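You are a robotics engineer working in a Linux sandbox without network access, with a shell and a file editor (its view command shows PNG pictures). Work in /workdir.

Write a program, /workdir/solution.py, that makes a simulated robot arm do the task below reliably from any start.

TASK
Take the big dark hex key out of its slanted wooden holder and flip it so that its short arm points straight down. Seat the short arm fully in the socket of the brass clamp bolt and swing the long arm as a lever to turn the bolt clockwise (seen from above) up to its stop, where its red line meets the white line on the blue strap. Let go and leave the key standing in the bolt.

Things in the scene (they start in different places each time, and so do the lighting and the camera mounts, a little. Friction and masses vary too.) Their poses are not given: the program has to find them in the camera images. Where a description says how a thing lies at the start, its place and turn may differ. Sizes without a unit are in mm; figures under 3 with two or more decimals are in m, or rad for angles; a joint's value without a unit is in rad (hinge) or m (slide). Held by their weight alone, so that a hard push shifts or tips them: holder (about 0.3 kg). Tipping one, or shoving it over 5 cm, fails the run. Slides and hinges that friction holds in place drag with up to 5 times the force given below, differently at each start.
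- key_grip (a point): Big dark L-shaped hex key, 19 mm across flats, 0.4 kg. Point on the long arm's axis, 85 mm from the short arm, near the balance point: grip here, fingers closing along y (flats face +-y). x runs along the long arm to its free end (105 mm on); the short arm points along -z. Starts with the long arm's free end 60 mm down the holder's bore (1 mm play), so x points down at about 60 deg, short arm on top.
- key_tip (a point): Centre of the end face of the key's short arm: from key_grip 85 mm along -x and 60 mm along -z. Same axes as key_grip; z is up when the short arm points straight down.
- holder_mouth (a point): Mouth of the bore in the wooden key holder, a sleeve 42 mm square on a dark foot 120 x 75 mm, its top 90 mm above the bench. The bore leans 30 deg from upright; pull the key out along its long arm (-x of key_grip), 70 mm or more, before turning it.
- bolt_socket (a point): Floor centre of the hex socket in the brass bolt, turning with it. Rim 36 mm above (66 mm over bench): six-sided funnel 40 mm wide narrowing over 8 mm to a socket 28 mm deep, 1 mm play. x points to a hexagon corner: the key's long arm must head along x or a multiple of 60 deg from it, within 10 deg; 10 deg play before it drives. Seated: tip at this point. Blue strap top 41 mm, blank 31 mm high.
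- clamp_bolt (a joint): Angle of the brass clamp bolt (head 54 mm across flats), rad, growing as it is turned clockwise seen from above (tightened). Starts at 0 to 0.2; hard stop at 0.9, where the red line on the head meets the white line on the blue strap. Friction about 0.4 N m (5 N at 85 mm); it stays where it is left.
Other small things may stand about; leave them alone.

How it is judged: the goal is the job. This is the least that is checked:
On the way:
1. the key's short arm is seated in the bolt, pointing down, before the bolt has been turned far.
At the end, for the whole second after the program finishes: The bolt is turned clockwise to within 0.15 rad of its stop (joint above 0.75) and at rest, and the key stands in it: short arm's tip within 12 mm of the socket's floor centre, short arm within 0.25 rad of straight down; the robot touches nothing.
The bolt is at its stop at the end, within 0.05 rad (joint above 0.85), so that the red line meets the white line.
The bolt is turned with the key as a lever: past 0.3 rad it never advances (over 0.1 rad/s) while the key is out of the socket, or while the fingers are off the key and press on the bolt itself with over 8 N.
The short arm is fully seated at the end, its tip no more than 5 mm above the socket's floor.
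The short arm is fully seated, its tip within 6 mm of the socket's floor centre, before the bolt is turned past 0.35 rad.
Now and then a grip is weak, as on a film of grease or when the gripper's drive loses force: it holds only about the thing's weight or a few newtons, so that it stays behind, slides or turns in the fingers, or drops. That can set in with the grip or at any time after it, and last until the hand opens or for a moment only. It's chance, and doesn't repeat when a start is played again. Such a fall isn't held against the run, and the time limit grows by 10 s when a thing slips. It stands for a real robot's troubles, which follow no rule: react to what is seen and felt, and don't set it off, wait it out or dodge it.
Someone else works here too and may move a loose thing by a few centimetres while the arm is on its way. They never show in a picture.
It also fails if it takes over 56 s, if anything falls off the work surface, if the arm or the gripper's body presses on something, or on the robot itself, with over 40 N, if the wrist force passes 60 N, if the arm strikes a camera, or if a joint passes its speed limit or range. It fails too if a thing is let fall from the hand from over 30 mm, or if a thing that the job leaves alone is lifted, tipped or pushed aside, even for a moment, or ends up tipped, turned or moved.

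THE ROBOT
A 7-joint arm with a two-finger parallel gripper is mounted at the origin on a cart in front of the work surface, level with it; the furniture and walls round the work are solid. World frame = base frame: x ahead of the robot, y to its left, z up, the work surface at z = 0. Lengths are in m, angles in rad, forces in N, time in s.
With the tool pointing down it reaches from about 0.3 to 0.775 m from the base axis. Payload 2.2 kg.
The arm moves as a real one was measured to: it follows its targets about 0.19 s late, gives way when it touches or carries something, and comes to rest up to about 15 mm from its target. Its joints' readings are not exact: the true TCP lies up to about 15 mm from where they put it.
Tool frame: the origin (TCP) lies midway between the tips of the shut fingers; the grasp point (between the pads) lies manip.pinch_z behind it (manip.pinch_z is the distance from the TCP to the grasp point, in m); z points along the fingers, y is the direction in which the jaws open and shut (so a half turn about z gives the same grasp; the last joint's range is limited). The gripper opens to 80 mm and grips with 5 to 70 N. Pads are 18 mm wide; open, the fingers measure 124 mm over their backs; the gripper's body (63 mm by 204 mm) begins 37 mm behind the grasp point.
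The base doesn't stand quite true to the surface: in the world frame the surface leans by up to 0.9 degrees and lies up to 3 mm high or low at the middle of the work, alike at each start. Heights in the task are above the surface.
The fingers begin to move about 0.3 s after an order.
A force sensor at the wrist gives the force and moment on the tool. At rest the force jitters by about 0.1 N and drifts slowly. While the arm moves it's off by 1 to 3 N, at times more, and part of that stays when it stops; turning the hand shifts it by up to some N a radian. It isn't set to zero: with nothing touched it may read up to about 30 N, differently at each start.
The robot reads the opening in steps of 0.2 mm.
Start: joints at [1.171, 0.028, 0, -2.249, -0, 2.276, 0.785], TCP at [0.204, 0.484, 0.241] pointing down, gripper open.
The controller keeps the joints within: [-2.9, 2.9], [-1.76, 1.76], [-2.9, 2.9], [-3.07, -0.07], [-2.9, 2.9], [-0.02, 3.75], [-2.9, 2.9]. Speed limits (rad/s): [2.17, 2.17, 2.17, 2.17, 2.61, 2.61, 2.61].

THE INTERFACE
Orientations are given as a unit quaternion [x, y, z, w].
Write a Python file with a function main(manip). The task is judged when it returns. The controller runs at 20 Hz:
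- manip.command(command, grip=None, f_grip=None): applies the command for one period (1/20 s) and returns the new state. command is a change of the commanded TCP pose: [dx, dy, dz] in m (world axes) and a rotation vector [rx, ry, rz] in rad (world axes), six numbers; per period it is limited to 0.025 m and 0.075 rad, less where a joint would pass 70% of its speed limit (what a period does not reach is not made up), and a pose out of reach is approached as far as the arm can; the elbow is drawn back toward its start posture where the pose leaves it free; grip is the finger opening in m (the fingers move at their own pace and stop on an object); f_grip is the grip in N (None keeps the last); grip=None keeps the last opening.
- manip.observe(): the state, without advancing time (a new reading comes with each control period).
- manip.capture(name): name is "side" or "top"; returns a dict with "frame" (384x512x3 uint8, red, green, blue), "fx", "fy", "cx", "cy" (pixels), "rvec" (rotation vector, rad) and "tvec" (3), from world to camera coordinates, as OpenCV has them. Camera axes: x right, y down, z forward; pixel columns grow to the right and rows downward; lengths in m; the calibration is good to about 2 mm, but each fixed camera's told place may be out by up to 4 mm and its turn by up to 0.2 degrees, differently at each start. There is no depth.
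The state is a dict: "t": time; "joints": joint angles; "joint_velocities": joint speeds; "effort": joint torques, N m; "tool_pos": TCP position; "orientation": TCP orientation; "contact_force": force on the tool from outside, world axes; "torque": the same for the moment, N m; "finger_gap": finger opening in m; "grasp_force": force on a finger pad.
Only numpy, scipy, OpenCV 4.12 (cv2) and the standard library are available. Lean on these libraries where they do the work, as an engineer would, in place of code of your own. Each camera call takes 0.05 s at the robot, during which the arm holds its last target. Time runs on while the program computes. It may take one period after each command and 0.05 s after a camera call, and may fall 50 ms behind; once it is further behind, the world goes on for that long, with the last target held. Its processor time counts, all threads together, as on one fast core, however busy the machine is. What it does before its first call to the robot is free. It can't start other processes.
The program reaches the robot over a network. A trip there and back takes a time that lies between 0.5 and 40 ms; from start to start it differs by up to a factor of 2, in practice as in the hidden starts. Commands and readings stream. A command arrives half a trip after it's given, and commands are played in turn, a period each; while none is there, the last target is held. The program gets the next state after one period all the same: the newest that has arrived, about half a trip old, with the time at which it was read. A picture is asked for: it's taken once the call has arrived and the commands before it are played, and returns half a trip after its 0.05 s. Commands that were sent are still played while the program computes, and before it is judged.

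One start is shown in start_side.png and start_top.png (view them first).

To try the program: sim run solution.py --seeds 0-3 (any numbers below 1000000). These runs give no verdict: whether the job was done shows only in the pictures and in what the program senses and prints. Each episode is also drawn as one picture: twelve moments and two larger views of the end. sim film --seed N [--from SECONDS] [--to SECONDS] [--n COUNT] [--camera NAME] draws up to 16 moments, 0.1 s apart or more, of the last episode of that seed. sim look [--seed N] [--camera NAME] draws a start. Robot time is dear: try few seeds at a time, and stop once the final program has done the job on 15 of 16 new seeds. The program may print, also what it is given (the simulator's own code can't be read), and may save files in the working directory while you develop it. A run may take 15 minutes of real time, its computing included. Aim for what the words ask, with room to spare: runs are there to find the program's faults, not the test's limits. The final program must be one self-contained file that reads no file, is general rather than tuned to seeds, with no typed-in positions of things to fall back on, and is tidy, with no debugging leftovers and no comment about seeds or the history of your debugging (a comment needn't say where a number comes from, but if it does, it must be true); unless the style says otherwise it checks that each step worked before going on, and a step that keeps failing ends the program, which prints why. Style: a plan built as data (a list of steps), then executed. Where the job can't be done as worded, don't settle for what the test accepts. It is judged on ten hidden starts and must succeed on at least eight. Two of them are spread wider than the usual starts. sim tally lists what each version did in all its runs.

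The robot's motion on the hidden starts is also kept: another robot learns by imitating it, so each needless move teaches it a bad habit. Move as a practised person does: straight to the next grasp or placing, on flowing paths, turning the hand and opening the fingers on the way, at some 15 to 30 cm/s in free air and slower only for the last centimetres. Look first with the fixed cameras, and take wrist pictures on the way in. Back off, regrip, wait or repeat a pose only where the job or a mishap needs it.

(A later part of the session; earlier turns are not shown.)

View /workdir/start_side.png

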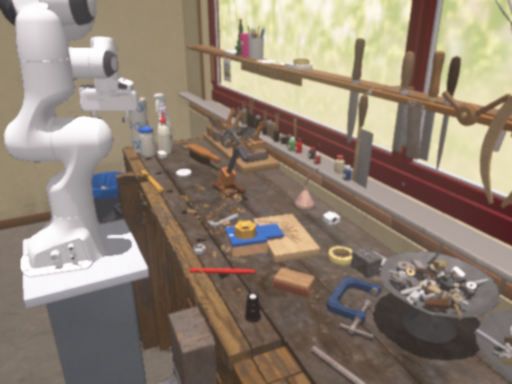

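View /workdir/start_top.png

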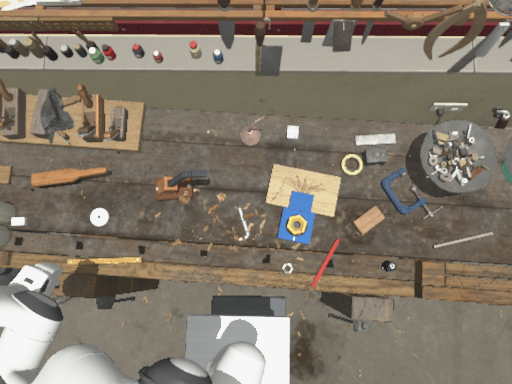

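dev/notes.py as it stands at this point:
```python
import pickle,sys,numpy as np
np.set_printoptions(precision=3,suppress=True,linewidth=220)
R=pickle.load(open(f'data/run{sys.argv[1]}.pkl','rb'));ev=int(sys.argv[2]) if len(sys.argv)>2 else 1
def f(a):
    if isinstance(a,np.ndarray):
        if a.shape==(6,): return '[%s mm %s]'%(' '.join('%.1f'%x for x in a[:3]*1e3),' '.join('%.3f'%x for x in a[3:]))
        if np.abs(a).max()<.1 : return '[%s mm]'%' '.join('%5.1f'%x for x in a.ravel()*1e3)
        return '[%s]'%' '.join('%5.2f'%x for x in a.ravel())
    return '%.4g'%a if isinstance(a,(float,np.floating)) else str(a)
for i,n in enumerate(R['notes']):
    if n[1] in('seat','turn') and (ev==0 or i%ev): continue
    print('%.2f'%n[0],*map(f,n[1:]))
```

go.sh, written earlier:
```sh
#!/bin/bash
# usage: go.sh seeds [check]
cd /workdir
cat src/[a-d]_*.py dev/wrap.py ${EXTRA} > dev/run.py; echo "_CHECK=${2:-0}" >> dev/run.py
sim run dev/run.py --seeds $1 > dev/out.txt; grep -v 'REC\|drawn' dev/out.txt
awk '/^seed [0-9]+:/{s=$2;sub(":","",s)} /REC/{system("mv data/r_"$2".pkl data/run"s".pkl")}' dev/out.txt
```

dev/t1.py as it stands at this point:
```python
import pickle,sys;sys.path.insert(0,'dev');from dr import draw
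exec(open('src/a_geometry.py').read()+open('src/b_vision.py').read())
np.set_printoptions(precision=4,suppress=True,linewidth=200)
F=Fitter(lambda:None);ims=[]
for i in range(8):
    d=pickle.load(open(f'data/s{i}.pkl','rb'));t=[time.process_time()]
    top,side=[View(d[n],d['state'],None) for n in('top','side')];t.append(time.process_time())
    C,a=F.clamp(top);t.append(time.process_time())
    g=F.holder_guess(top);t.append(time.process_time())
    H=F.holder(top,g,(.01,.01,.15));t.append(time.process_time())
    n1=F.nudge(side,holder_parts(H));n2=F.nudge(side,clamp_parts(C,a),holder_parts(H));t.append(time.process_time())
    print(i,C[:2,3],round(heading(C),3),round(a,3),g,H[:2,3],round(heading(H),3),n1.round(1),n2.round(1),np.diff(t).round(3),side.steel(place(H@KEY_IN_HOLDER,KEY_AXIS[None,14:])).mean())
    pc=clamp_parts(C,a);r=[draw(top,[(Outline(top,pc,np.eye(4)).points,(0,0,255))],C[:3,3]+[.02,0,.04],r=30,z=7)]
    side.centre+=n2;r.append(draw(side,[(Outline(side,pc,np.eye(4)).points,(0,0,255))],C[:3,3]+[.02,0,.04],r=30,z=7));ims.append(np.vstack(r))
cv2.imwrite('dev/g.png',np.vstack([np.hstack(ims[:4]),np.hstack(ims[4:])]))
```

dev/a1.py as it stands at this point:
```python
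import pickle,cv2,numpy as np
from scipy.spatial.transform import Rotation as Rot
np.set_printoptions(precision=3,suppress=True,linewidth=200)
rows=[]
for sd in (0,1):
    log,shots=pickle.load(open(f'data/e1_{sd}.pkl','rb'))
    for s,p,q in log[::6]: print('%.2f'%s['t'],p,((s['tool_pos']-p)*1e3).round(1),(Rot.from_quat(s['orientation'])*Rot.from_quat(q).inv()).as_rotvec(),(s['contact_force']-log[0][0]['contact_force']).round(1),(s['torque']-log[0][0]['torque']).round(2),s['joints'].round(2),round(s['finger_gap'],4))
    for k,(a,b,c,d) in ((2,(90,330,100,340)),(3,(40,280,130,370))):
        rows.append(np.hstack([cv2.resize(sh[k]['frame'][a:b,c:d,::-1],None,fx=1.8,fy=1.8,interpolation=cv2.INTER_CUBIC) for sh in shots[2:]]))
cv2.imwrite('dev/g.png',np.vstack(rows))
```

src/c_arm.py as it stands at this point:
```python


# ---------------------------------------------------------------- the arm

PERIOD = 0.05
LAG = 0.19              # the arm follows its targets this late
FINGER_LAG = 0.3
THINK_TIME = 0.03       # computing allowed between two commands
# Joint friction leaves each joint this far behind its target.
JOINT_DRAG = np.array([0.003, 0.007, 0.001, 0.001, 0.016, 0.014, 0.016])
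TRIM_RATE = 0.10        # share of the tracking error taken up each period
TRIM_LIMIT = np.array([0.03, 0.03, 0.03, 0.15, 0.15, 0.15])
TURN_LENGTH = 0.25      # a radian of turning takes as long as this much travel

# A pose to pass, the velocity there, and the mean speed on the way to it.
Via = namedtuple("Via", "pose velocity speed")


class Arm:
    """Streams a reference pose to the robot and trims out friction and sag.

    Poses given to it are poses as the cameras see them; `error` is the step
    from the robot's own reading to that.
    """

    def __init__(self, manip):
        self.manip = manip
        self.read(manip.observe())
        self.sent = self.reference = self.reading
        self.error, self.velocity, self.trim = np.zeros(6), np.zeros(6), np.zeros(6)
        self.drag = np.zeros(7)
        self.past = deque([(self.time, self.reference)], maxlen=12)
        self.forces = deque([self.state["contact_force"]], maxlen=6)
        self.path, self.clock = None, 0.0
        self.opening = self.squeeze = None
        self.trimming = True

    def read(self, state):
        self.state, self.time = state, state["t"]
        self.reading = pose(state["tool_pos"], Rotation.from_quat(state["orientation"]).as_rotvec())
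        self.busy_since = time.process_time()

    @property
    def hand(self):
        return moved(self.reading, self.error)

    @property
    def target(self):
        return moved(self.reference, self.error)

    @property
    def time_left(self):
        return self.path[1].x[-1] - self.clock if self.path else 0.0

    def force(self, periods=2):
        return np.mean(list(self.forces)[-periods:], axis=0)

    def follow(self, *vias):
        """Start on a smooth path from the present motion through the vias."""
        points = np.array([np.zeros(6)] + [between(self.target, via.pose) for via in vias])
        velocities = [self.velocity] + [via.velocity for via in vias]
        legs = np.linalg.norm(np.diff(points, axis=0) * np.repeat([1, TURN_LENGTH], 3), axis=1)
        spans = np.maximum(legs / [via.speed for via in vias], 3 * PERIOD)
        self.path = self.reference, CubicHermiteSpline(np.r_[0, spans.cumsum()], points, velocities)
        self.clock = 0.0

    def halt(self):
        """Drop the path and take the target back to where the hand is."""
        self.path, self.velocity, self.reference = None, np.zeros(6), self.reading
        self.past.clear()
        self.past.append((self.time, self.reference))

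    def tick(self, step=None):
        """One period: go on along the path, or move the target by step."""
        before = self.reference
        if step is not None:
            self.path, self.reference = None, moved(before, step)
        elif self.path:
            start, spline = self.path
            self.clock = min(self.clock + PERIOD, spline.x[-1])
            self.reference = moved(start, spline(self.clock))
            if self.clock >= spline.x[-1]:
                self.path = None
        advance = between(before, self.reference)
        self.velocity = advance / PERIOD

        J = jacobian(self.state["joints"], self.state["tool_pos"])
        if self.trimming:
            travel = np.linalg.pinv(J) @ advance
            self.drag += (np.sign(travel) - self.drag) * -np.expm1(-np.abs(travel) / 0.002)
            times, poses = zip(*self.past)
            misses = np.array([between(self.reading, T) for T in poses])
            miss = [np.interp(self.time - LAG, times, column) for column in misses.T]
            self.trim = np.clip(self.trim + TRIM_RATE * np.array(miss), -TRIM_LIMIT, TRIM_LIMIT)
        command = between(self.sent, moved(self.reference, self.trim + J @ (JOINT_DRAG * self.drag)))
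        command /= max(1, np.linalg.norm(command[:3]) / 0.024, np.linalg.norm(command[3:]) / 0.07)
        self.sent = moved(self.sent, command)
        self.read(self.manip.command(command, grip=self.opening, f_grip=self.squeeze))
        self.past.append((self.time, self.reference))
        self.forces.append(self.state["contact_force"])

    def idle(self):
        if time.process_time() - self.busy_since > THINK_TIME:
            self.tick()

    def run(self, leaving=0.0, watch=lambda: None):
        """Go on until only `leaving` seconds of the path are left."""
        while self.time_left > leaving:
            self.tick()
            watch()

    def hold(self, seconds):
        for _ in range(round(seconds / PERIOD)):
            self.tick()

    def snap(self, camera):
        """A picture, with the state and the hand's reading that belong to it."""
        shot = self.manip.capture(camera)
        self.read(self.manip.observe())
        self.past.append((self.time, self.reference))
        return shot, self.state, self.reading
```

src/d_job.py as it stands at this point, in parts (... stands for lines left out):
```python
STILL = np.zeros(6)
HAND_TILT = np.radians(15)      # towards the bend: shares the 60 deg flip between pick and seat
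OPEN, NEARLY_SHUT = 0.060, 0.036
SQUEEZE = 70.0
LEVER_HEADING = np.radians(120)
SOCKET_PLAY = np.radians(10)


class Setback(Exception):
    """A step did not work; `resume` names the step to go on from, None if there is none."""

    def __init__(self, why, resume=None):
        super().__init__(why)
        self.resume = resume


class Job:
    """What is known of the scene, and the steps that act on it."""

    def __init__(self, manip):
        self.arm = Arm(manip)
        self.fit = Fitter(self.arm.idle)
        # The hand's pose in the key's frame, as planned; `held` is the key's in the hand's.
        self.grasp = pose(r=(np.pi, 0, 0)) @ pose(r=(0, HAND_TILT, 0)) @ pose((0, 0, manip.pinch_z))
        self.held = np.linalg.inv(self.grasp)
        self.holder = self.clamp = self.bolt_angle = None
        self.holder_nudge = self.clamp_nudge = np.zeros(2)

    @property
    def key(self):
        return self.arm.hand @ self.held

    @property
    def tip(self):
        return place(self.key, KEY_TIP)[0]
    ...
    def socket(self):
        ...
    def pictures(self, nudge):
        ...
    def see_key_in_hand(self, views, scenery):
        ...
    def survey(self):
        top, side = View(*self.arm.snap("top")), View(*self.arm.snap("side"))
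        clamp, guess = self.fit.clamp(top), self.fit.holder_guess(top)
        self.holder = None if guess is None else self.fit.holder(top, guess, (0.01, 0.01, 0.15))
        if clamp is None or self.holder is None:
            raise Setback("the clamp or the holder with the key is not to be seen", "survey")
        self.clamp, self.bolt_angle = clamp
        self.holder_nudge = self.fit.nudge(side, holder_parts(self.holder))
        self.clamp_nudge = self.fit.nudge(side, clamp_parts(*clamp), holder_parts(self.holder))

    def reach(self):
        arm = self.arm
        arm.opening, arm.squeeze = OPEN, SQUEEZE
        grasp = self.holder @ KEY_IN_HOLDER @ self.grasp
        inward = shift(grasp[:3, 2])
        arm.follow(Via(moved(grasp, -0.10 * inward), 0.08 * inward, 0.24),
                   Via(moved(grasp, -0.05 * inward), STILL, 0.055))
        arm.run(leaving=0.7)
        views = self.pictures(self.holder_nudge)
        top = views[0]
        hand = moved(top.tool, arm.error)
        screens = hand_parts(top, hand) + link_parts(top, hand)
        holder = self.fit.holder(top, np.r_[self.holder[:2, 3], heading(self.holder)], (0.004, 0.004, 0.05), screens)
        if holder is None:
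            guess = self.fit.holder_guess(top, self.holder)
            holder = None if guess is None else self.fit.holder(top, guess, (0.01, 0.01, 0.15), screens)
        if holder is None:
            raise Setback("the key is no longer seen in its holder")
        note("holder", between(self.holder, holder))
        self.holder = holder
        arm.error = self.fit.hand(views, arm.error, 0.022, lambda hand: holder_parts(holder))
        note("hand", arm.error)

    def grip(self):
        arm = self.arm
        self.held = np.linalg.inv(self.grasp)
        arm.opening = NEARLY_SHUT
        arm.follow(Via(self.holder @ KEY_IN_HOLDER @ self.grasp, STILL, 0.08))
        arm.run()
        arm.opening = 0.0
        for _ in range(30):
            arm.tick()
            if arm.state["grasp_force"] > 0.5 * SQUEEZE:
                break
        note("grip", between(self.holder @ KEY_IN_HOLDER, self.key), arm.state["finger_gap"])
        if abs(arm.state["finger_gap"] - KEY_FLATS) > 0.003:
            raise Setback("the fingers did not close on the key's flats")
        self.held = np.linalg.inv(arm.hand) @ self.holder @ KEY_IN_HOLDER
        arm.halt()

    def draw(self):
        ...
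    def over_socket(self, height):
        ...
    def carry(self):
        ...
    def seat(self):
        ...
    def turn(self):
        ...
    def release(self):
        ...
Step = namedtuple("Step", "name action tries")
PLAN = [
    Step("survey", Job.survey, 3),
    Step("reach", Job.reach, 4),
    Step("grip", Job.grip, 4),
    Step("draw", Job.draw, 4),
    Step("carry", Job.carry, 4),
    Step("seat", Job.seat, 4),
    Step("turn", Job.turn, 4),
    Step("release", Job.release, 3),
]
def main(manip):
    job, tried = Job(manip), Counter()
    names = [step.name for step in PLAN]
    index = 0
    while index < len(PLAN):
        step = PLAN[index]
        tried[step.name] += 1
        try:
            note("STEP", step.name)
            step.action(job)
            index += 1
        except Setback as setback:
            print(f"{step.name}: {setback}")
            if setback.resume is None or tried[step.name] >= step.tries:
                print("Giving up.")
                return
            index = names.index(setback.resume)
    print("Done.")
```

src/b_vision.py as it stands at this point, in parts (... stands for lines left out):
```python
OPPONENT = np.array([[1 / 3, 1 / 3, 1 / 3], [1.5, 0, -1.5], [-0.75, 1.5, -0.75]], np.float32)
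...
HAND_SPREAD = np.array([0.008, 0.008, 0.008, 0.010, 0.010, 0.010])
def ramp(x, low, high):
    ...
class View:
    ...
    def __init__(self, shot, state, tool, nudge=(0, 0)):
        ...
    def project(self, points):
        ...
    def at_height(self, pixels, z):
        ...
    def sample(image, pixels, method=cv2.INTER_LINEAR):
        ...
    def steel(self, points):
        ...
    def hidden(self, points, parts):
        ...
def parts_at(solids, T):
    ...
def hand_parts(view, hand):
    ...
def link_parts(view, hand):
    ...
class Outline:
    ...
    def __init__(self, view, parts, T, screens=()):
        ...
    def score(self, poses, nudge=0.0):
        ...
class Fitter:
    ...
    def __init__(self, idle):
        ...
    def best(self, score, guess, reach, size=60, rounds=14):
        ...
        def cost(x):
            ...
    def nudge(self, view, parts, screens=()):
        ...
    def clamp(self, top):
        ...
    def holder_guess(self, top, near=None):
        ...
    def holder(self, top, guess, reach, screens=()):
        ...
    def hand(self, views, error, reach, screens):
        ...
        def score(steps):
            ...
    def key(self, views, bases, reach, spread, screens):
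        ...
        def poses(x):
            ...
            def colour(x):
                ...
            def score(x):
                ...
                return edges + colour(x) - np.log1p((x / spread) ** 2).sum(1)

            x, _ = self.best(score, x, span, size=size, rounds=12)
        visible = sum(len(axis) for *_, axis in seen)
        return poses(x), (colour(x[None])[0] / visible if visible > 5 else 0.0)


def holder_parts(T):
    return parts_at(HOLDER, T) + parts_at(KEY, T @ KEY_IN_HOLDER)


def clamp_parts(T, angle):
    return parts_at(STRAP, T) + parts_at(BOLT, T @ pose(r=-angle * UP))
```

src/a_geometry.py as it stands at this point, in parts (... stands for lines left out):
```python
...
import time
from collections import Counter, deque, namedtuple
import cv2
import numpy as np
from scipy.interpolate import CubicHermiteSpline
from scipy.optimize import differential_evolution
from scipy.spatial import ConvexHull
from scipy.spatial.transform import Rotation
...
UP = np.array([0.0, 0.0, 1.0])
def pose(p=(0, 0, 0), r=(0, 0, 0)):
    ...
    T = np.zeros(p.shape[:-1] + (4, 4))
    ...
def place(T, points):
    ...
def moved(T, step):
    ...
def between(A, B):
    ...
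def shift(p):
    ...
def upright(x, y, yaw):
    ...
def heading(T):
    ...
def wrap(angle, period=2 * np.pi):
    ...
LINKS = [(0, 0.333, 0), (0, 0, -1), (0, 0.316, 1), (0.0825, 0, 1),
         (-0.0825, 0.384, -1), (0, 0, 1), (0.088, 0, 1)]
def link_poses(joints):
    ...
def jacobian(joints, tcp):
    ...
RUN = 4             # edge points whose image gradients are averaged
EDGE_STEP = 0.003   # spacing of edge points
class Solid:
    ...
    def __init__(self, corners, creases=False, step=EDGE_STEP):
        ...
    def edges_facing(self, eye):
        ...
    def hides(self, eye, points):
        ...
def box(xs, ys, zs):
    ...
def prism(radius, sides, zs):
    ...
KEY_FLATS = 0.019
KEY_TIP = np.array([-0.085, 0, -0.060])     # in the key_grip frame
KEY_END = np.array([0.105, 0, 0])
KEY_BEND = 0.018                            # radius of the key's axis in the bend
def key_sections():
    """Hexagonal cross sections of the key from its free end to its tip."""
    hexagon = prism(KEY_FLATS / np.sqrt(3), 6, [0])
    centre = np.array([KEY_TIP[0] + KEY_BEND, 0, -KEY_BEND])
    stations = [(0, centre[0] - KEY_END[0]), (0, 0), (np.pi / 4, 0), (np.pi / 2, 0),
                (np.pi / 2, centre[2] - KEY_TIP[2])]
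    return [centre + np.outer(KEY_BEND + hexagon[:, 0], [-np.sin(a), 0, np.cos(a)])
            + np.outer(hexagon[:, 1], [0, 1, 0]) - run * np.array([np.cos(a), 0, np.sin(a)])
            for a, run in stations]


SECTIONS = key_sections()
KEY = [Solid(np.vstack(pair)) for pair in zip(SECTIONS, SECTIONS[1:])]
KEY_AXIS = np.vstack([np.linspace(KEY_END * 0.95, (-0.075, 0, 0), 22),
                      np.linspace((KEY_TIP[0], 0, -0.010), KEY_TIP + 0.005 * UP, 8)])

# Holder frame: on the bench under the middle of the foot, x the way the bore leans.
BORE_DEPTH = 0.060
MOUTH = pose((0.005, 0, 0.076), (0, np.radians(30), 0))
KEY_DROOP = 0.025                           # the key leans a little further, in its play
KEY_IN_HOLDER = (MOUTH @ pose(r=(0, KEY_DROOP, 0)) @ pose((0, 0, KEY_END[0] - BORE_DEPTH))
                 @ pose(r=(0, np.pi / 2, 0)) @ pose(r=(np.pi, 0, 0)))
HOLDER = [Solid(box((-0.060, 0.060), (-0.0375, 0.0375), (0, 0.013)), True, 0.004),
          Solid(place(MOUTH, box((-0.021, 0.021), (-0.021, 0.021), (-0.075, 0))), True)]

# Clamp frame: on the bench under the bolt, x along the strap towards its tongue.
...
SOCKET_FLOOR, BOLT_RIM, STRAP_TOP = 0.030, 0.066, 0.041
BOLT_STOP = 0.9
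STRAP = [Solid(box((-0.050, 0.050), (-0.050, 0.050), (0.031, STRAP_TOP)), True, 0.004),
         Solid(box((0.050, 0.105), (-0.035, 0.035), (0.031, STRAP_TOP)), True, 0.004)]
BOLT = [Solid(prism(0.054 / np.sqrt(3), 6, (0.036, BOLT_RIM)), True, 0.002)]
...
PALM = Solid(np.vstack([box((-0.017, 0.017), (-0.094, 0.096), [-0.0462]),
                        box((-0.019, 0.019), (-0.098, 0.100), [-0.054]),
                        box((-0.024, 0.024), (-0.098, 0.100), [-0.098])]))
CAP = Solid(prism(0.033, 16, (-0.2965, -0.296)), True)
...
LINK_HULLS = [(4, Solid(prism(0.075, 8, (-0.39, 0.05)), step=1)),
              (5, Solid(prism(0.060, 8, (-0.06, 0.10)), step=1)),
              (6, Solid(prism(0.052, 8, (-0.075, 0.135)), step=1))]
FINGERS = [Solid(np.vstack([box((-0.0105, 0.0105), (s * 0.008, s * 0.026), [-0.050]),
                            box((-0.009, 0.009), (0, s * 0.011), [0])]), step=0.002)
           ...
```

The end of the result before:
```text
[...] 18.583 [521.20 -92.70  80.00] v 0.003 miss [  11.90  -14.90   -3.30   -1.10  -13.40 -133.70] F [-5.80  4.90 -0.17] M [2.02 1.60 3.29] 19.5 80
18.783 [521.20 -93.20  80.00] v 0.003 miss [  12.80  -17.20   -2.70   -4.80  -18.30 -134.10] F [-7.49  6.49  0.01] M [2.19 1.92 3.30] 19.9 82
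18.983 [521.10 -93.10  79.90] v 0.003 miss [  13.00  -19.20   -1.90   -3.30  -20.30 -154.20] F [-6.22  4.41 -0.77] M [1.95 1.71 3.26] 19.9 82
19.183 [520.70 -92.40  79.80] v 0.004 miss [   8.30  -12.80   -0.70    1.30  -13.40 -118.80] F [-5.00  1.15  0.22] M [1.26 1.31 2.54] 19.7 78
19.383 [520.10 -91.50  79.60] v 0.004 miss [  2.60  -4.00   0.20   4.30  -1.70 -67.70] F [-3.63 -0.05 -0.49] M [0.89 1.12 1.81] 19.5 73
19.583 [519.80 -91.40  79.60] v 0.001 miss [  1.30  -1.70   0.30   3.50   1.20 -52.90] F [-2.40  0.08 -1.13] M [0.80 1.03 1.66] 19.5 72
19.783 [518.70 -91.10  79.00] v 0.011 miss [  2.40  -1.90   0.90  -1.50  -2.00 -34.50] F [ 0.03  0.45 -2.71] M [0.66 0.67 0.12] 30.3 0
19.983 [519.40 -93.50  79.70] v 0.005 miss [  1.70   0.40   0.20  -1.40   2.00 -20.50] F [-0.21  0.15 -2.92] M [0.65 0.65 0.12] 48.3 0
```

```bash
cd /workdir; cat > dev/id2.py <<'E'
import pickle,sys
exec(open('src/a_geometry.py').read())
from scipy.optimize import least_squares
np.set_printoptions(precision=4,suppress=True,linewidth=200)
tool=lambda s:pose(s['tool_pos'],Rotation.from_quat(s['orientation']).as_rotvec())
D=[]
def add(S,C,load):
    t=np.array([s['t'] for s in S]);q=np.array([s['joints'] for s in S]);qd=np.array([s['joint_velocities'] for s in S]);qdd=np.gradient(qd,t,axis=0);z=np.zeros(7)
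    for i,s in enumerate(S):
        if i: dq=q[i]-q[i-1];z=z+(np.sign(dq)-z)*(1-np.exp(-np.abs(dq)/3e-4))
        if load[i] is None or (i and t[i]-t[i-1]>.06): continue
        J=jacobian(q[i],s['tool_pos']);D.append((J,qd[i],qdd[i],z,between(tool(s),C[i]),load[i]))
for sd in (0,1):
    log,_=pickle.load(open(f'data/e1_{sd}.pkl','rb'));add([l[0] for l in log],[pose(l[1],Rotation.from_quat(l[2]).as_rotvec()) for l in log],[0]*len(log))
for sd in sys.argv[1:]:
    R=pickle.load(open(f'data/run{sd}.pkl','rb'));T=tool(R['shots'][0]['before']);C=[]
    for l in R['log']: T=moved(T,l[1]);C.append(T)
    st={n[2]:n[0] for n in R['notes'] if n[1]=='STEP'}
    add([l[0] for l in R['log']],C,[0 if t<st['draw']-.3 else 1 if st['draw']+.6<t<st['seat']+.5 else None for t in [l[0]['t'] for l in R['log']]])
J,qd,qdd,z,e,load=map(np.array,zip(*D));W=np.array([1,1,1,.25,.25,.25]);Jt=J.transpose(0,2,1)
def model(x):
    Kq,Dq,f=x[:7],x[7:14],x[14:21];Kx=np.repeat(x[21:23],3);Dx=np.repeat(x[23:25],3)
    K=Jt@(Kx[:,None]*J)+np.diag(Kq);Dm=Jt@(Dx[:,None]*J)+np.diag(Dq)
    tau=(Dm@qd[...,None])[...,0]+f*z+Jt[:,:,2]*3.9*load[:,None]
    return (J@(np.linalg.solve(K,tau[...,None])+x[25]*qd[...,None]+x[26]*qdd[...,None]))[...,0]
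x0=np.r_[40,30,50,25,35,25,10,4,6,5,5,3,2,1,[.5]*7,400,15,37,2,.06,.012]
for name,free in (('fixed400',list(range(14,21))+[25,26]),('kx',list(range(14,27))),('all',list(range(27)))):
    def full(y): x=x0.copy();x[free]=y;return x
    r=least_squares(lambda y:np.r_[((model(full(y))-e)*W).ravel()*1e3,(y/x0[free]-1)*2],x0[free],x_scale=x0[free],loss='soft_l1');x=full(r.x)
    print(name,((model(x)-e)*W).std(0)*1e3);print(x[:21].reshape(3,7),x[21:])
E
python3 dev/id2.py 0
```

```text
fixed400 [2.9042 2.8763 2.2788 1.8659 1.9428 1.4061]
[[40.     30.     50.     25.     35.     25.     10.    ]
 [ 4.      6.      5.      5.      3.      2.      1.    ]
 [ 0.4549  0.6807  0.1998  0.6129  0.9774  0.8854  0.3705]] [400.      15.      37.       2.       0.0777   0.0132]
kx [2.8748 2.8693 2.2699 1.8895 1.9033 1.3796]
[[40.     30.     50.     25.     35.     25.     10.    ]
 [ 4.      6.      5.      5.      3.      2.      1.    ]
 [ 0.4269  0.6264  0.1845  0.5842  0.8928  0.8233  0.3141]] [372.8602  10.4267  32.9418   1.2821   0.0821   0.0131]
all [2.5303 2.4813 2.2289 1.8462 1.9277 1.4292]
[[221.8986  16.8282 261.1772  24.6124  16.7834  21.5498   9.3181]
 [  4.766    2.5199   6.7574   5.3489   0.6767   0.421    0.4026]
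 [  1.1642   0.5376   0.4357   0.4058   0.5339   0.788    0.3386]] [367.154   12.2408  14.4187   0.9469   0.1313   0.0134]
```

```bash
cd /workdir; python3 - <<'E'
c=open('src/c_arm.py').read()
c=c.replace('''# Joint friction leaves each joint this far behind its target.
JOINT_DRAG = np.array([0.003, 0.007, 0.001, 0.001, 0.016, 0.014, 0.016])
''','''EXPOSURE = 0.05         # a picture is this much older than the state that follows it
# The arm gives way like springs at the tool and in the joints, which also drag.
TOOL_STIFFNESS = np.diag([400.0, 400, 400, 15, 15, 15])
JOINT_STIFFNESS = np.diag([40.0, 30, 50, 25, 35, 25, 10])
JOINT_DRAG = np.array([0.45, 0.65, 0.2, 0.6, 0.85, 0.8, 0.35])
''')
c=c.replace('''        self.drag = np.zeros(7)
''','''        self.drag = np.zeros(7)
        self.push = np.zeros(3)     # force that the hand is to exert
''')
c=c.replace('''        self.forces = deque([self.state["contact_force"]], maxlen=6)
''','''        self.wrenches = deque(maxlen=6)
''')
c=c.replace('''    def force(self, periods=2):
        return np.mean(list(self.forces)[-periods:], axis=0)
''','''    def wrench(self, periods=2):
        """Force and moment at the wrist, averaged over the last periods."""
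        return np.mean(list(self.wrenches)[-periods:], axis=0)
''')
i=c.index("        if self.trimming:");j=c.index("        command /=")
c=c[:i]+'''        times, poses = zip(*self.past)
        misses = np.array([between(self.reading, T) for T in poses])
        self.miss = np.array([np.interp(self.time - LAG, times, column) for column in misses.T])
        if self.trimming:
            travel = np.linalg.pinv(J) @ advance
            self.drag += (np.sign(travel) - self.drag) * -np.expm1(-np.abs(travel) / 0.002)
            self.trim = np.clip(self.trim + TRIM_RATE * self.miss, -TRIM_LIMIT, TRIM_LIMIT)
        torque = JOINT_DRAG * self.drag + self.push @ J[:3]
        give = J @ np.linalg.solve(J.T @ TOOL_STIFFNESS @ J + JOINT_STIFFNESS, torque)
        command = between(self.sent, moved(self.reference, self.trim + give))
'''+c[j:]
c=c.replace('''        self.forces.append(self.state["contact_force"])''','''        self.wrenches.append(np.r_[self.state["contact_force"], self.state["torque"]])''')
c=c.replace("self.error, self.velocity, self.trim = np.zeros(6), np.zeros(6), np.zeros(6)","self.error, self.velocity, self.trim, self.miss = np.zeros((4, 6))")
c=c.replace("maxlen=12","maxlen=7")
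i=c.index("        shot = self.manip")
c=c[:i]+'''        earlier, then = self.reading, self.time
        shot = self.manip.capture(camera)
        self.read(self.manip.observe())
        self.past.append((self.time, self.reference))
        share = EXPOSURE / max(self.time - then, EXPOSURE)
        return shot, self.state, moved(self.reading, share * between(self.reading, earlier))
'''
open('src/c_arm.py','w').write(c)

b=open('src/b_vision.py').read()
i=b.index("    def key(self");j=b.index("\n\ndef holder_parts")
b=b[:i]+'''    def key(self, sights, guess, reach, spread):
        """Fit the key's offset (see `offset`) within guess +- reach; also says how sure it is.

        Each sight is a view, the pose that the offset starts from, and what may hide
        the key. Sureness is the share of the worse arm that has the key's colour.
        """
        free, found = np.flatnonzero(reach), guess
        fine = np.minimum(reach, np.repeat([0.003, 0.05], 3))
        for span, size in ((np.asarray(reach), 120), (fine, 60)):
            seen = []
            for view, base, screens in sights:
                T = base @ offset(found)
                seen.append((view, base, Outline(view, parts_at(KEY, T), T, screens),
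                             ~view.hidden(place(T, KEY_AXIS), screens)))
                self.idle()

            def colour(steps):
                return sum(view.steel(place(base @ offset(steps), KEY_AXIS)) * shown
                           for view, base, _, shown in seen)

            def score(x):
                steps = filled(found, free, x)
                edges = sum(outline.score(base @ offset(steps)) for _, base, outline, _ in seen)
                return edges + colour(steps).sum(1) - np.log1p(((steps - guess) / spread) ** 2).sum(1)

            found = filled(found, free, self.best(score, found[free], span[free], size, 12)[0])
        steel, visible = colour(found[None])[0], sum(shown for *_, shown in seen)
        return found, min((steel[arm].sum() + 0.5) / (visible[arm].sum() + 1) for arm in KEY_ARMS)

    def key_guess(self, sights, low, high):
        """The offset between low and high that lays the key on most of its colour."""
        free = np.flatnonzero(np.subtract(high, low))
        middle, reach = np.add(high, low) / 2, np.subtract(high, low) / 2

        def score(x):
            poses = offset(filled(middle, free, x))
            return sum(view.steel(place(base @ poses, KEY_AXIS)) @ KEY_WEIGHTS
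                       - 0.25 * view.steel(place(base @ poses, KEY_FLANKS)).sum(1)
                       for view, base, _ in sights)

        return filled(middle, free, self.best(score, middle[free], reach[free], 900, 12)[0])


def offset(steps):
    """A turn by steps[3:] about the origin, then a slide by steps[:3] along the turned axes."""
    return pose(r=steps[..., 3:]) @ pose(steps[..., :3])


def filled(step, free, values):
    """Copies of step with the free entries set to values."""
    steps = np.tile(step, values.shape[:-1] + (1,))
    steps[..., free] = values
    return steps
'''+b[j:]
open('src/b_vision.py','w').write(b)
a=open('src/a_geometry.py').read()
a=a.replace('''KEY_TIP + 0.005 * UP, 8)])
''','''KEY_TIP + 0.005 * UP, 8)])
KEY_ARMS = slice(0, 22), slice(22, 30)
KEY_WEIGHTS = np.repeat([1.0, 2.0], [22, 8])
# Points just beside the key, in its plane.
KEY_FLANKS = np.vstack([KEY_AXIS[arm][2::2] + side * np.array(normal)
                        for arm, normal in zip(KEY_ARMS, [UP, (1, 0, 0)]) for side in (-0.022, 0.022)])
''')
open('src/a_geometry.py','w').write(a)
E
cat > src/d_job.py <<'E'


# ---------------------------------------------------------------- the job

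STILL, DOWN = np.zeros(6), shift(-UP)
HAND_TILT = np.radians(15)      # towards the bend: shares the 60 deg flip between pick and seat
OPEN, NEARLY_SHUT = 0.060, 0.038
SQUEEZE = 70.0
KEY_WEIGHT = 3.9
LEVER_HEADING = np.radians(120)     # the long arm starts about here: clear of the arm, and in view
SOCKET_PLAY = np.radians(10)
SOCKET_DEPTH = 0.028
SEAT_FORCE = 7.0
WRIST_SENSOR = np.array([0, 0, -0.11])      # in the tool frame
STOP_MOMENT, MOST_MOMENT = 0.8, 3.2         # above the running friction; in all
SURE = 0.7

# Offsets of the key (x, y, z, roll, pitch, yaw): how far to search, and what is usual.
IN_HAND_REACH = (0.010, 0.003, 0.008, 0, 0.12, 0)
IN_HAND_SPREAD = (0.003, 0.001, 0.003, 1, 0.03, 1)
IN_HAND_RANGE = (-0.10, 0, -0.02, 0, -1.4, 0), (0.10, 0, 0.05, 0, 1.4, 0)
STANDING_REACH = (0, 0, 0.012, 0.05, 0.10, 0.25)
STANDING_SPREAD = (1, 1, 0.004, 0.03, 0.05, 0.1)


class Setback(Exception):
    """A step did not work; `resume` names the step to go on from, None if there is none."""

    def __init__(self, why, resume=None):
        super().__init__(why)
        self.resume = resume


class Job:
    """What is known of the scene, and the steps that act on it."""

    def __init__(self, manip):
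        self.arm = Arm(manip)
        self.fit = Fitter(self.arm.idle)
        # The hand's pose in the key's frame as planned, and the key's offset from that.
        self.grasp = pose(r=(np.pi, 0, 0)) @ pose(r=(0, HAND_TILT, 0)) @ pose((0, 0, manip.pinch_z))
        self.slip = np.zeros(6)
        self.holder = self.clamp = self.bolt_angle = self.lever_start = None
        self.holder_nudge = self.clamp_nudge = np.zeros(2)
        self.rest = np.zeros(6)         # the wrist's reading with the key hanging free
        self.lever = self.friction = None

    # ---- what is known

    @property
    def held(self):
        return np.linalg.inv(self.grasp) @ offset(self.slip)

    @property
    def key(self):
        return self.arm.hand @ self.held

    @property
    def tip(self):
        """The key's tip, from the floor of the socket."""
        return place(self.key, KEY_TIP)[0] - self.socket

    @property
    def socket(self):
        return self.clamp[:3, 3] + SOCKET_FLOOR * UP

    @property
    def gap(self):
        return self.arm.state["finger_gap"]

    def hand_over_socket(self, height, yaw):
        """The hand's pose for the key heading along yaw, its tip this high over the floor."""
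        return pose(self.socket + height * UP, yaw * UP) @ pose(-KEY_TIP) @ np.linalg.inv(self.held)

    # ---- looking and feeling

    def pictures(self, nudge):
        top = self.arm.snap("top")
        self.arm.tick()
        side = self.arm.snap("side")
        self.arm.tick()
        return [View(*top), View(*side, nudge)]

    def screens(self, view):
        hand = moved(view.tool, self.arm.error)
        return hand_parts(view, hand) + link_parts(view, hand)

    def see_key_in_hand(self, nudge, scenery):
        """Measure the hand and how the key sits in it; returns how far its tip has slipped."""
        arm, views, before = self.arm, self.pictures(nudge), self.held
        arm.error = self.fit.hand(views, arm.error, 0.008, lambda hand: parts_at(KEY, hand @ self.held))
        sights = [(view, moved(view.tool, arm.error) @ np.linalg.inv(self.grasp), self.screens(view) + scenery)
                  for view in views]
        slip, sure = self.fit.key(sights, self.slip, IN_HAND_REACH, IN_HAND_SPREAD)
        note("key", arm.error, slip, sure)
        if sure < 0.85:
            guess = self.fit.key_guess(sights, *IN_HAND_RANGE)
            other, surer = self.fit.key(sights, guess, IN_HAND_REACH, 5 * np.array(IN_HAND_SPREAD))
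            note("wide", other, surer)
            if surer > sure + 0.1:
                slip, sure = other, surer
        if sure < SURE:
            raise Setback("the key is not seen in the hand", "find key")
        self.slip = slip
        return np.linalg.norm(place(self.held, KEY_TIP) - place(before, KEY_TIP))

    def see_key_at_bolt(self):
        return self.see_key_in_hand(self.clamp_nudge, clamp_parts(self.clamp, self.bolt_angle))

    def see_key_standing(self, views, yaw):
        """Pose of the key standing in the socket and heading about along yaw, or None."""
        base = pose(self.socket, yaw * UP)
        sights = [(view, base, self.screens(view) + clamp_parts(self.clamp, self.bolt_angle)) for view in views]
        found, sure = self.fit.key(sights, shift(-KEY_TIP), STANDING_REACH, STANDING_SPREAD)
        note("standing", found - shift(-KEY_TIP), sure)
        return base @ offset(found) if sure > SURE else None

    def check_held(self):
        if self.gap < KEY_FLATS - 0.004:
            raise Setback("the key has slipped out of the fingers", "find key")

    def load(self):
        """Force on the key's tip, and moment about the bolt's axis that resists tightening."""
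        wrench = self.arm.wrench() - self.rest
        arm_length = place(self.arm.hand, WRIST_SENSOR)[0] - self.socket
        return wrench[:3], wrench[5] + np.cross(arm_length, wrench[:3])[2]

    # ---- moves shared by the steps

    def close_on(self, key):
        """Move in on the key at this pose and grip it."""
        arm = self.arm
        arm.follow(Via(key @ self.grasp, STILL, 0.08))
        arm.run(leaving=0.15)
        arm.opening = 0.0
        for _ in range(40):
            arm.tick()
            if not arm.time_left and (arm.state["grasp_force"] > 2 or self.gap < 0.01):
                break
        arm.tick()
        sits = between(np.eye(4), self.grasp @ np.linalg.inv(arm.hand) @ key)
        self.slip = sits * (1, 0, 1, 0, 1, 0)
        note("grip", sits, self.gap, arm.state["grasp_force"])
        arm.halt()
        return abs(self.gap - KEY_FLATS) < 0.002

    def let_go(self):
        """Take the strain out of the arm and open the fingers."""
        arm = self.arm
        arm.halt()
        arm.push, arm.trimming = np.zeros(3), True
        arm.hold(0.1)
        arm.opening = OPEN
        for _ in range(30):
            arm.tick()
            if self.gap > NEARLY_SHUT - 0.008:
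                return
        raise Setback("the fingers do not open")

    # ---- the steps

    def survey(self):
        top, side = View(*self.arm.snap("top")), View(*self.arm.snap("side"))
        clamp, guess = self.fit.clamp(top), self.fit.holder_guess(top)
        self.holder = None if guess is None else self.fit.holder(top, guess, (0.01, 0.01, 0.15))
        if clamp is None or self.holder is None:
            raise Setback("the clamp or the holder with the key is not to be seen", "survey")
        self.clamp, self.bolt_angle = clamp
        corner = heading(self.clamp) - self.bolt_angle
        self.lever = self.lever_start = LEVER_HEADING + wrap(corner - LEVER_HEADING, np.pi / 3)
        self.holder_nudge = self.fit.nudge(side, holder_parts(self.holder))
        self.clamp_nudge = self.fit.nudge(side, clamp_parts(*clamp), holder_parts(self.holder))

    def reach(self):
        """Come up to the key, and look again on the way in: at the holder and at the hand."""
        arm = self.arm
        arm.opening, arm.squeeze = OPEN, SQUEEZE
        grasp = self.holder @ KEY_IN_HOLDER @ self.grasp
        inward = shift(grasp[:3, 2])
        ready = Via(moved(grasp, -0.045 * inward), STILL, 0.055)
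        if np.linalg.norm(between(arm.hand, grasp)[:3]) > 0.15:
            arm.follow(Via(moved(grasp, -0.095 * inward), 0.09 * inward, 0.21), ready)
            arm.run(leaving=0.75)
        else:
            arm.follow(ready._replace(speed=0.1))
            arm.run()
        views = self.pictures(self.holder_nudge)
        top, known = views[0], np.r_[self.holder[:2, 3], heading(self.holder)]
        holder = self.fit.holder(top, known, (0.004, 0.004, 0.05), self.screens(top))
        if holder is None:
            guess = self.fit.holder_guess(top, self.holder)
            if guess is not None:
                holder = self.fit.holder(top, guess, (0.01, 0.01, 0.15), self.screens(top))
        if holder is None:
            raise Setback("the key is no longer seen in its holder", "find key")
        note("holder", between(self.holder, holder))
        self.holder = holder
        arm.error = self.fit.hand(views, arm.error, 0.022, lambda hand: holder_parts(holder))
        note("hand", arm.error)

    def grip(self):
        self.arm.opening = NEARLY_SHUT
        if not self.close_on(self.holder @ KEY_IN_HOLDER):
            self.let_go()
            raise Setback("the fingers did not close on the key's flats", "reach")

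    def draw(self):
        """Pull the key out along the bore, and see that it has come before turning it."""
        arm = self.arm
        mouth = self.holder @ MOUTH
        out = shift((mouth @ pose(r=(0, KEY_DROOP / 2, 0)))[:3, 2])
        arm.push = KEY_WEIGHT * UP
        arm.follow(Via(moved(arm.target, 0.070 * out), 0.08 * out, 0.075),
                   Via(moved(arm.target, 0.100 * out), STILL, 0.05))
        arm.run(leaving=0.45)
        scenery = parts_at(HOLDER, self.holder)
        if self.see_key_in_hand(self.holder_nudge, scenery) < 0.008:
            return
        arm.run()
        self.see_key_in_hand(self.holder_nudge, scenery)
        end = place(np.linalg.inv(mouth) @ self.key, KEY_END)[0]
        if end[2] > 0.002:
            arm.follow(Via(moved(arm.target, max(0.03 - end[2], 0) * out), STILL, 0.08))
            arm.run()
            return
        arm.follow(Via(moved(arm.target, -max(end[2] + BORE_DEPTH - 0.004, 0) * out), STILL, 0.06))
        arm.run()
        self.let_go()
        raise Setback("the key stayed behind in the holder", "reach")

    def carry(self):
        """Flip the key on the way to the bolt, and look at it coming down."""
        arm = self.arm
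        arm.follow(Via(self.hand_over_socket(0.090, self.lever), 0.07 * DOWN, 0.20),
                   Via(self.hand_over_socket(0.050, self.lever), STILL, 0.045))
        arm.run(leaving=0.7, watch=self.check_held)
        if self.see_key_at_bolt() > 0.012:
            raise Setback("the key has shifted in the fingers", "line up")

    def line_up(self):
        """Hold the key over the socket anew, for the way it now sits in the hand."""
        arm = self.arm
        arm.trimming = True
        lifted = moved(arm.target, -max(0.055 - self.tip[2], 0) * DOWN)
        arm.follow(Via(lifted, STILL, 0.08), Via(self.hand_over_socket(0.055, self.lever), STILL, 0.10))
        arm.run(watch=self.check_held)
        if self.see_key_at_bolt() > 0.012:
            raise Setback("the key has shifted in the fingers", "line up")

    def seat(self):
        """Lower the short arm into the socket, giving way to the funnel."""
        arm = self.arm
        if self.tip[2] > 0.040:
            arm.follow(Via(self.hand_over_socket(0.036, self.lever), 0.025 * DOWN, 0.028))
            arm.run(watch=self.check_held)
            self.rest = arm.wrench(6)
        lowest, stuck = self.tip[2], 0
        while stuck < 40:
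            force, _ = self.load()
            arm.trimming = force[2] < 2.0 and np.linalg.norm(force[:2]) < 2.0
            aside = 0.006 * (force[:2] - np.clip(force[:2], -0.6, 0.6))
            sink = 0.035 * np.clip(1 - force[2] / SEAT_FORCE, -0.5, 1)
            arm.tick(PERIOD * shift(np.r_[aside, -sink]))
            self.check_held()
            height = self.tip[2]
            note("seat", self.tip, force)
            lowest, stuck = (height, 0) if height < lowest - 0.001 else (lowest, stuck + 1)
            if height < -0.008 or (height < 0.007 and stuck >= 3 and force[2] > 3.5):
                break
        arm.halt() if stuck >= 40 else None
        slipped = self.see_key_at_bolt()
        note("seated", self.tip, slipped)
        if self.tip[2] > SOCKET_DEPTH - 0.008:
            raise Setback("the key does not go into the socket", "line up")
        if slipped > 0.008 or self.tip[2] > 0.006:
            raise Setback("the key is in the socket, but not held down to its floor", "regrip")

    def turn(self):
        """Push the long arm round clockwise until the bolt's stop is felt."""
        arm = self.arm
        stop = self.lever_start - (BOLT_STOP - self.bolt_angle) - SOCKET_PLAY
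        pivot = place(self.key, KEY_TIP)[0]
        arm.trimming, drive, rate, running = False, 0.0, 0.0, []
        for _ in range(160):
            force, moment = self.load()
            self.lever = heading(self.key)
            left = wrap(self.lever - stop)
            if 0.15 < left < 0.6:
                running.append(moment)
                self.friction = np.median(running)
            needed = MOST_MOMENT if self.friction is None or left > 0.1 else self.friction + STOP_MOMENT
            if moment > min(needed, MOST_MOMENT) or left < -0.3 or abs(self.gap - KEY_FLATS) > 0.004:
                break
            # The hand is led round the arc; a push along it takes over what the bolt resists.
            outward = self.key[:3, 0]
            rate = min(0.6, rate + 0.15, max(0.2, 2.5 * (left - 0.05)))
            drive += 0.3 * (np.clip(0.6 * moment / -KEY_TIP[0], 0, 22) - drive)
            arm.push = KEY_WEIGHT * UP + drive * np.cross(outward, UP)
            swing = np.cross(-rate * UP, arm.target[:3, 3] - pivot)
            ease = 0.002 * ((force @ outward) * outward + (force[2] - 4.0) * UP)
            arm.tick(PERIOD * np.r_[swing + ease, -rate * UP])
            pivot += PERIOD * ease
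            note("turn", left, moment, np.array([force @ outward, force @ np.cross(outward, UP), force[2]]), self.tip,
                 arm.miss, self.gap)
        else:
            raise Setback("the bolt does not turn", "regrip")
        note("stop", left, moment, self.friction, self.gap)
        if moment < min(needed, MOST_MOMENT) or left > 0.1:
            raise Setback("the grip gave way before the stop was felt", "regrip")

    def release(self):
        """Let go, draw back, and see the key standing seated in the bolt."""
        arm = self.arm
        self.let_go()
        arm.follow(Via(moved(arm.hand, -0.07 * shift(arm.hand[:3, 2])), STILL, 0.10))
        arm.run(leaving=0.1)
        key = self.see_key_standing(self.pictures(self.clamp_nudge), self.lever)
        if key is None:
            raise Setback("the key is not seen standing in the bolt", "find key")
        if place(key, KEY_TIP)[0, 2] - SOCKET_FLOOR > 0.006:
            raise Setback("the key has risen in the socket", "regrip")

    def regrip(self):
        """Open, leaving the key in the socket, and grip it afresh."""
        arm = self.arm
        self.let_go()
        key = self.see_key_standing(self.pictures(self.clamp_nudge), self.lever)
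        if key is None:
            raise Setback("the key is not seen standing in the bolt", "find key")
        self.rest = arm.wrench(4) + KEY_WEIGHT * DOWN
        if not self.close_on(key):
            raise Setback("the fingers did not close on the key's flats", "regrip")
        self.lever = heading(key)
        arm.push = KEY_WEIGHT * UP
        arm.follow(Via(self.hand_over_socket(self.tip[2], self.lever), STILL, 0.05))
        arm.run()

    def find_key(self):
        self.arm.halt()
        self.arm.hold(0.5)
        raise Setback("the key is lost")


Step = namedtuple("Step", "name action then tries")
PLAN = [
    Step("survey", Job.survey, "reach", 3),
    Step("reach", Job.reach, "grip", 5),
    Step("grip", Job.grip, "draw", 5),
    Step("draw", Job.draw, "carry", 4),
    Step("carry", Job.carry, "seat", 4),
    Step("seat", Job.seat, "turn", 6),
    Step("turn", Job.turn, "release", 4),
    Step("release", Job.release, None, 3),
    # Only after a setback:
    Step("line up", Job.line_up, "seat", 6),
    Step("regrip", Job.regrip, "seat", 4),
    Step("find key", Job.find_key, None, 3),
]


def main(manip):
    job, steps, tried = Job(manip), {step.name: step for step in PLAN}, Counter()
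    name = PLAN[0].name
    while name:
        step = steps[name]
        tried[name] += 1
        if tried[name] > step.tries:
            print(f"Giving up: '{name}' has been tried {step.tries} times.")
            return
        try:
            note("STEP", step.name)
            step.action(job)
            name = step.then
        except Setback as setback:
            print(f"{step.name}: {setback}")
            if setback.resume is None:
                print("Giving up.")
                return
            name = setback.resume
    print("Done: the bolt is at its stop and the key stands in it.")
E
dev/go.sh 1-2 1; for i in 1 2; do python3 dev/notes.py $i 3; done
```

```text
seed 1: ran (19.75 s)
  peaks (forces smoothed over 0.04 s; joint_speed as a share of its limit): {'wrist_N': 9.74, 'joint_speed': 0.32}
  printed:
    Done: the bolt is at its stop and the key stands in it.
    t end 16.82
seed 2: ran (20.7 s)
  peaks (forces smoothed over 0.04 s; joint_speed as a share of its limit): {'wrist_N': 8.8, 'joint_speed': 0.37}
  printed:
    Done: the bolt is at its stop and the key stands in it.
    t end 17.78
2 run
0.00 STEP survey
0.26 STEP reach
4.03 holder [-0.4 1.0 0.0 mm 0.000 0.000 0.002]
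4.13 hand [-6.5 6.5 -5.8 mm -0.001 -0.002 -0.000]
4.13 STEP grip
5.38 grip [-0.7 1.8 2.8 mm -0.001 -0.003 -0.001] 0.01862 69.41
5.38 STEP draw
6.91 key [-6.8 7.9 -5.6 mm -0.002 -0.001 0.001] [-2.1 -0.5 -0.0 mm -0.000 -0.023 -0.000] 0.9706
6.91 STEP carry
10.13 key [-7.5 5.4 -2.7 mm 0.007 0.009 0.007] [0.1 -0.5 1.0 mm -0.000 -0.024 -0.000] 0.9583
10.13 STEP seat
11.18 seat [  1.1   1.4  38.5 mm] [-0.24  0.06  0.06]
11.33 seat [  0.9   1.8  34.8 mm] [ 0.11  0.04 -0.07]
11.48 seat [  0.7   1.9  29.8 mm] [ 0.03 -0.32 -0.35]
11.63 seat [  0.9   1.2  24.3 mm] [ 0.25 -0.42 -0.03]
11.78 seat [  1.1   0.9  18.9 mm] [ 0.46 -0.20 -0.61]
11.93 seat [  1.1   1.0  13.8 mm] [ 0.53  0.71  0.56]
12.08 seat [  1.3   1.0   8.7 mm] [ 1.36  0.04 -0.08]
12.23 seat [  1.5   1.0   3.3 mm] [ 0.47  0.98 -0.13]
12.38 seat [  1.6   2.0  -1.4 mm] [-0.19  1.50  1.82]
12.53 seat [  1.8   2.4  -1.6 mm] [-2.97 -0.49  7.77]
12.90 key [-9.8 7.8 -5.5 mm 0.014 0.016 0.014] [-0.4 -0.6 3.0 mm -0.000 -0.014 -0.000] 0.9
12.90 seated [  0.3   4.6  -2.3 mm] 0.003014
12.90 STEP turn
13.05 turn 0.8855 0.09415 [ 1.24 -2.80  7.96] [  0.4   4.7  -2.3 mm] [-2.4 -1.1 -8.0 mm -0.006 -0.001 0.002] 0.01862
13.20 turn 0.8742 0.131 [ 1.82 -2.63  7.20] [  0.3   4.4  -1.8 mm] [-2.5 -0.8 -7.8 mm -0.008 0.000 0.003] 0.01862
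13.35 turn 0.8177 -0.01425 [ 1.51  0.22  4.65] [  0.3   4.2  -1.4 mm] [-1.5 0.8 -7.2 mm -0.009 0.005 -0.011] 0.01862
13.50 turn 0.7386 0.2011 [ 0.15 -1.93  4.90] [  0.3   4.1  -1.1 mm] [-1.1 1.8 -6.5 mm -0.010 0.006 -0.022] 0.01862
13.65 turn 0.6651 1.049 [-0.86 -3.52  6.06] [ -0.3   3.7  -0.9 mm] [0.4 3.2 -6.6 mm -0.010 0.003 -0.039] 0.01862
13.80 turn 0.5881 1.108 [-2.05 -3.82  4.33] [  0.2   3.8  -0.8 mm] [1.1 3.5 -6.5 mm -0.010 0.004 -0.052] 0.01862
13.95 turn 0.4962 1.12 [-1.54 -5.41  4.08] [  0.5   3.8  -0.6 mm] [0.6 3.2 -6.3 mm -0.011 0.003 -0.050] 0.01862
14.10 turn 0.403 1.153 [-2.38 -6.71  5.47] [  0.6   3.7  -0.4 mm] [0.3 2.6 -6.3 mm -0.012 0.002 -0.047] 0.01862
14.25 turn 0.3111 1.087 [-1.59 -6.09  5.82] [  0.7   3.6  -0.2 mm] [0.1 2.2 -6.4 mm -0.012 0.001 -0.045] 0.01862
14.40 turn 0.2206 1.147 [-1.53 -7.14  4.69] [  0.7   3.4   0.1 mm] [0.0 1.8 -6.1 mm -0.012 0.000 -0.044] 0.01862
14.55 turn 0.136 1.208 [-0.07 -8.38  3.09] [  0.8   3.3   0.3 mm] [0.2 1.3 -5.6 mm -0.012 -0.000 -0.047] 0.01862
14.70 turn 0.07297 1.077 [-1.24 -6.86  4.11] [  0.8   3.3   0.3 mm] [-0.0 0.9 -5.4 mm -0.013 -0.001 -0.046] 0.01862
14.85 turn 0.03123 1.059 [-1.56 -6.40  3.96] [  0.7   3.4   0.3 mm] [-0.6 1.0 -5.6 mm -0.015 -0.001 -0.038] 0.01862
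15.00 turn -0.002188 1.094 [-1.88 -6.55  3.94] [  0.7   3.4   0.3 mm] [-0.9 0.8 -5.6 mm -0.016 0.000 -0.035] 0.01862
15.15 turn -0.03314 1.234 [-2.12 -6.67  4.56] [  0.2   3.6   0.3 mm] [-0.9 0.3 -5.6 mm -0.018 0.000 -0.034] 0.01862
15.30 turn -0.04997 1.855 [-2.10 -7.28  3.91] [ -0.2   3.6   0.4 mm] [0.6 -0.7 -5.6 mm -0.019 -0.000 -0.047] 0.01862
15.30 stop -0.0547 2.08 1.143 0.01862
15.30 STEP release
16.82 standing [0.0 0.0 0.5 mm -0.003 0.061 0.197] 0.8568
0.00 STEP survey
0.26 STEP reach
4.06 holder [-0.4 1.5 0.0 mm 0.000 0.000 0.002]
4.16 hand [-1.1 3.5 -4.8 mm -0.001 -0.001 0.000]
4.16 STEP grip
5.36 grip [-0.7 1.3 2.1 mm -0.001 -0.003 -0.001] 0.01862 69.56
5.36 STEP draw
6.87 key [-1.9 5.5 -5.7 mm 0.001 0.001 -0.001] [-2.5 -2.7 0.4 mm -0.000 -0.021 -0.000] 0.9706
6.87 STEP carry
10.22 key [-1.8 2.9 -1.8 mm 0.006 0.011 0.003] [3.9 -2.8 -0.6 mm -0.000 -0.017 -0.000] 0.9162
10.22 STEP seat
11.32 seat [ -0.5   1.5  37.6 mm] [-0.08  0.23  0.19]
11.47 seat [ -0.4   1.2  34.3 mm] [-0.14 -0.19 -0.09]
11.62 seat [  0.1   1.5  30.5 mm] [-0.21  0.88  0.49]
11.78 seat [  0.8   2.8  29.4 mm] [-0.71  1.86  3.29]
11.93 seat [  0.7   4.1  28.3 mm] [-0.93  1.71  4.98]
12.07 seat [  0.6   4.5  27.7 mm] [-1.40  1.35  6.21]
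12.22 seat [  0.7   4.7  27.6 mm] [-1.60  0.98  6.32]
12.38 seat [  0.6   5.0  27.2 mm] [-1.70  0.40  6.44]
12.53 seat [ -0.4   4.4  22.9 mm] [ 0.27  0.11  0.73]
12.68 seat [ -0.3   4.5  15.7 mm] [ 1.32  1.00  0.05]
12.82 seat [ -0.2   4.6   9.1 mm] [ 2.77  1.81  0.53]
12.97 seat [  0.1   4.8   3.5 mm] [ 1.01  1.87  0.39]
13.12 seat [  0.3   5.7  -0.0 mm] [ 0.31  0.54  2.64]
13.58 key [-3.9 3.1 -1.6 mm 0.008 0.015 0.007] [1.3 -2.9 -0.9 mm -0.000 -0.019 -0.000] 0.875
13.58 seated [ -0.3   4.1  -0.5 mm] 0.002608
13.58 STEP turn
13.63 turn 1.066 0.06121 [ 0.23 -1.79  6.09] [ -0.3   4.0  -0.6 mm] [-0.2 0.8 -7.3 mm -0.001 0.003 -0.004] 0.01862
13.78 turn 1.066 0.06866 [ 0.44 -1.90  6.31] [ -0.3   3.9  -0.4 mm] [-0.3 0.8 -7.3 mm -0.001 0.003 -0.004] 0.01862
13.93 turn 1.037 0.09093 [ 0.96 -1.38  4.97] [ -0.1   3.6   0.0 mm] [-0.5 1.2 -7.4 mm -0.003 0.005 -0.002] 0.01862
14.08 turn 0.9654 0.06641 [-0.09 -1.09  4.40] [  0.1   4.0  -0.1 mm] [0.3 1.6 -6.8 mm -0.006 0.006 -0.015] 0.01862
14.23 turn 0.8818 0.1886 [-0.27 -0.78  5.90] [  0.1   3.7   0.3 mm] [0.5 2.3 -6.9 mm -0.007 0.006 -0.021] 0.01862
14.38 turn 0.8118 1.095 [-0.36 -2.33  4.72] [ -0.1   3.4   0.6 mm] [2.5 3.1 -7.0 mm -0.006 0.003 -0.041] 0.01862
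14.53 turn 0.7307 1.2 [-1.96 -4.95  5.00] [  0.7   3.3   0.8 mm] [2.8 2.9 -6.7 mm -0.005 0.004 -0.050] 0.01862
14.68 turn 0.6376 1.242 [-0.03 -6.75  5.35] [  1.2   3.2   1.0 mm] [2.0 2.6 -6.6 mm -0.006 0.003 -0.047] 0.01862
14.83 turn 0.544 1.239 [-0.76 -7.28  5.62] [  1.5   2.9   1.2 mm] [1.4 2.1 -6.7 mm -0.007 0.002 -0.043] 0.01862
14.98 turn 0.4521 1.251 [-0.90 -7.49  4.02] [  1.8   2.7   1.5 mm] [1.0 2.0 -6.5 mm -0.008 0.001 -0.041] 0.01862
15.13 turn 0.3612 1.246 [-1.54 -7.49  4.88] [  2.1   2.4   1.7 mm] [0.7 1.8 -6.2 mm -0.008 0.001 -0.040] 0.01862
15.28 turn 0.2705 1.236 [ 0.05 -7.42  4.35] [  2.3   2.1   1.9 mm] [0.4 1.6 -6.3 mm -0.008 0.001 -0.040] 0.01862
15.43 turn 0.181 1.256 [-0.25 -7.69  5.12] [  2.4   1.9   2.1 mm] [0.2 1.3 -6.1 mm -0.009 0.001 -0.040] 0.01862
15.58 turn 0.1053 1.196 [-1.66 -7.06  4.36] [  2.6   1.7   2.2 mm] [0.3 1.2 -5.9 mm -0.010 0.000 -0.044] 0.01862
15.73 turn 0.05511 1.172 [-0.51 -6.45  4.47] [  2.6   1.6   2.2 mm] [0.0 1.2 -5.7 mm -0.013 -0.000 -0.041] 0.01862
15.88 turn 0.01887 1.196 [-0.24 -6.43  4.53] [  2.6   1.7   2.1 mm] [-0.7 1.2 -5.7 mm -0.016 0.000 -0.035] 0.01862
16.03 turn -0.01378 1.147 [-0.22 -5.36  4.04] [  2.6   1.7   2.1 mm] [-0.9 1.2 -5.6 mm -0.019 0.001 -0.032] 0.01862
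16.18 turn -0.04036 1.584 [-0.99 -7.03  4.11] [  2.1   1.9   2.2 mm] [-0.4 0.8 -5.5 mm -0.020 -0.000 -0.036] 0.01862
16.28 stop -0.05485 2.087 1.244 0.01862
16.28 STEP release
17.78 standing [0.0 0.0 -0.2 mm -0.000 0.062 0.219] 0.8735
```

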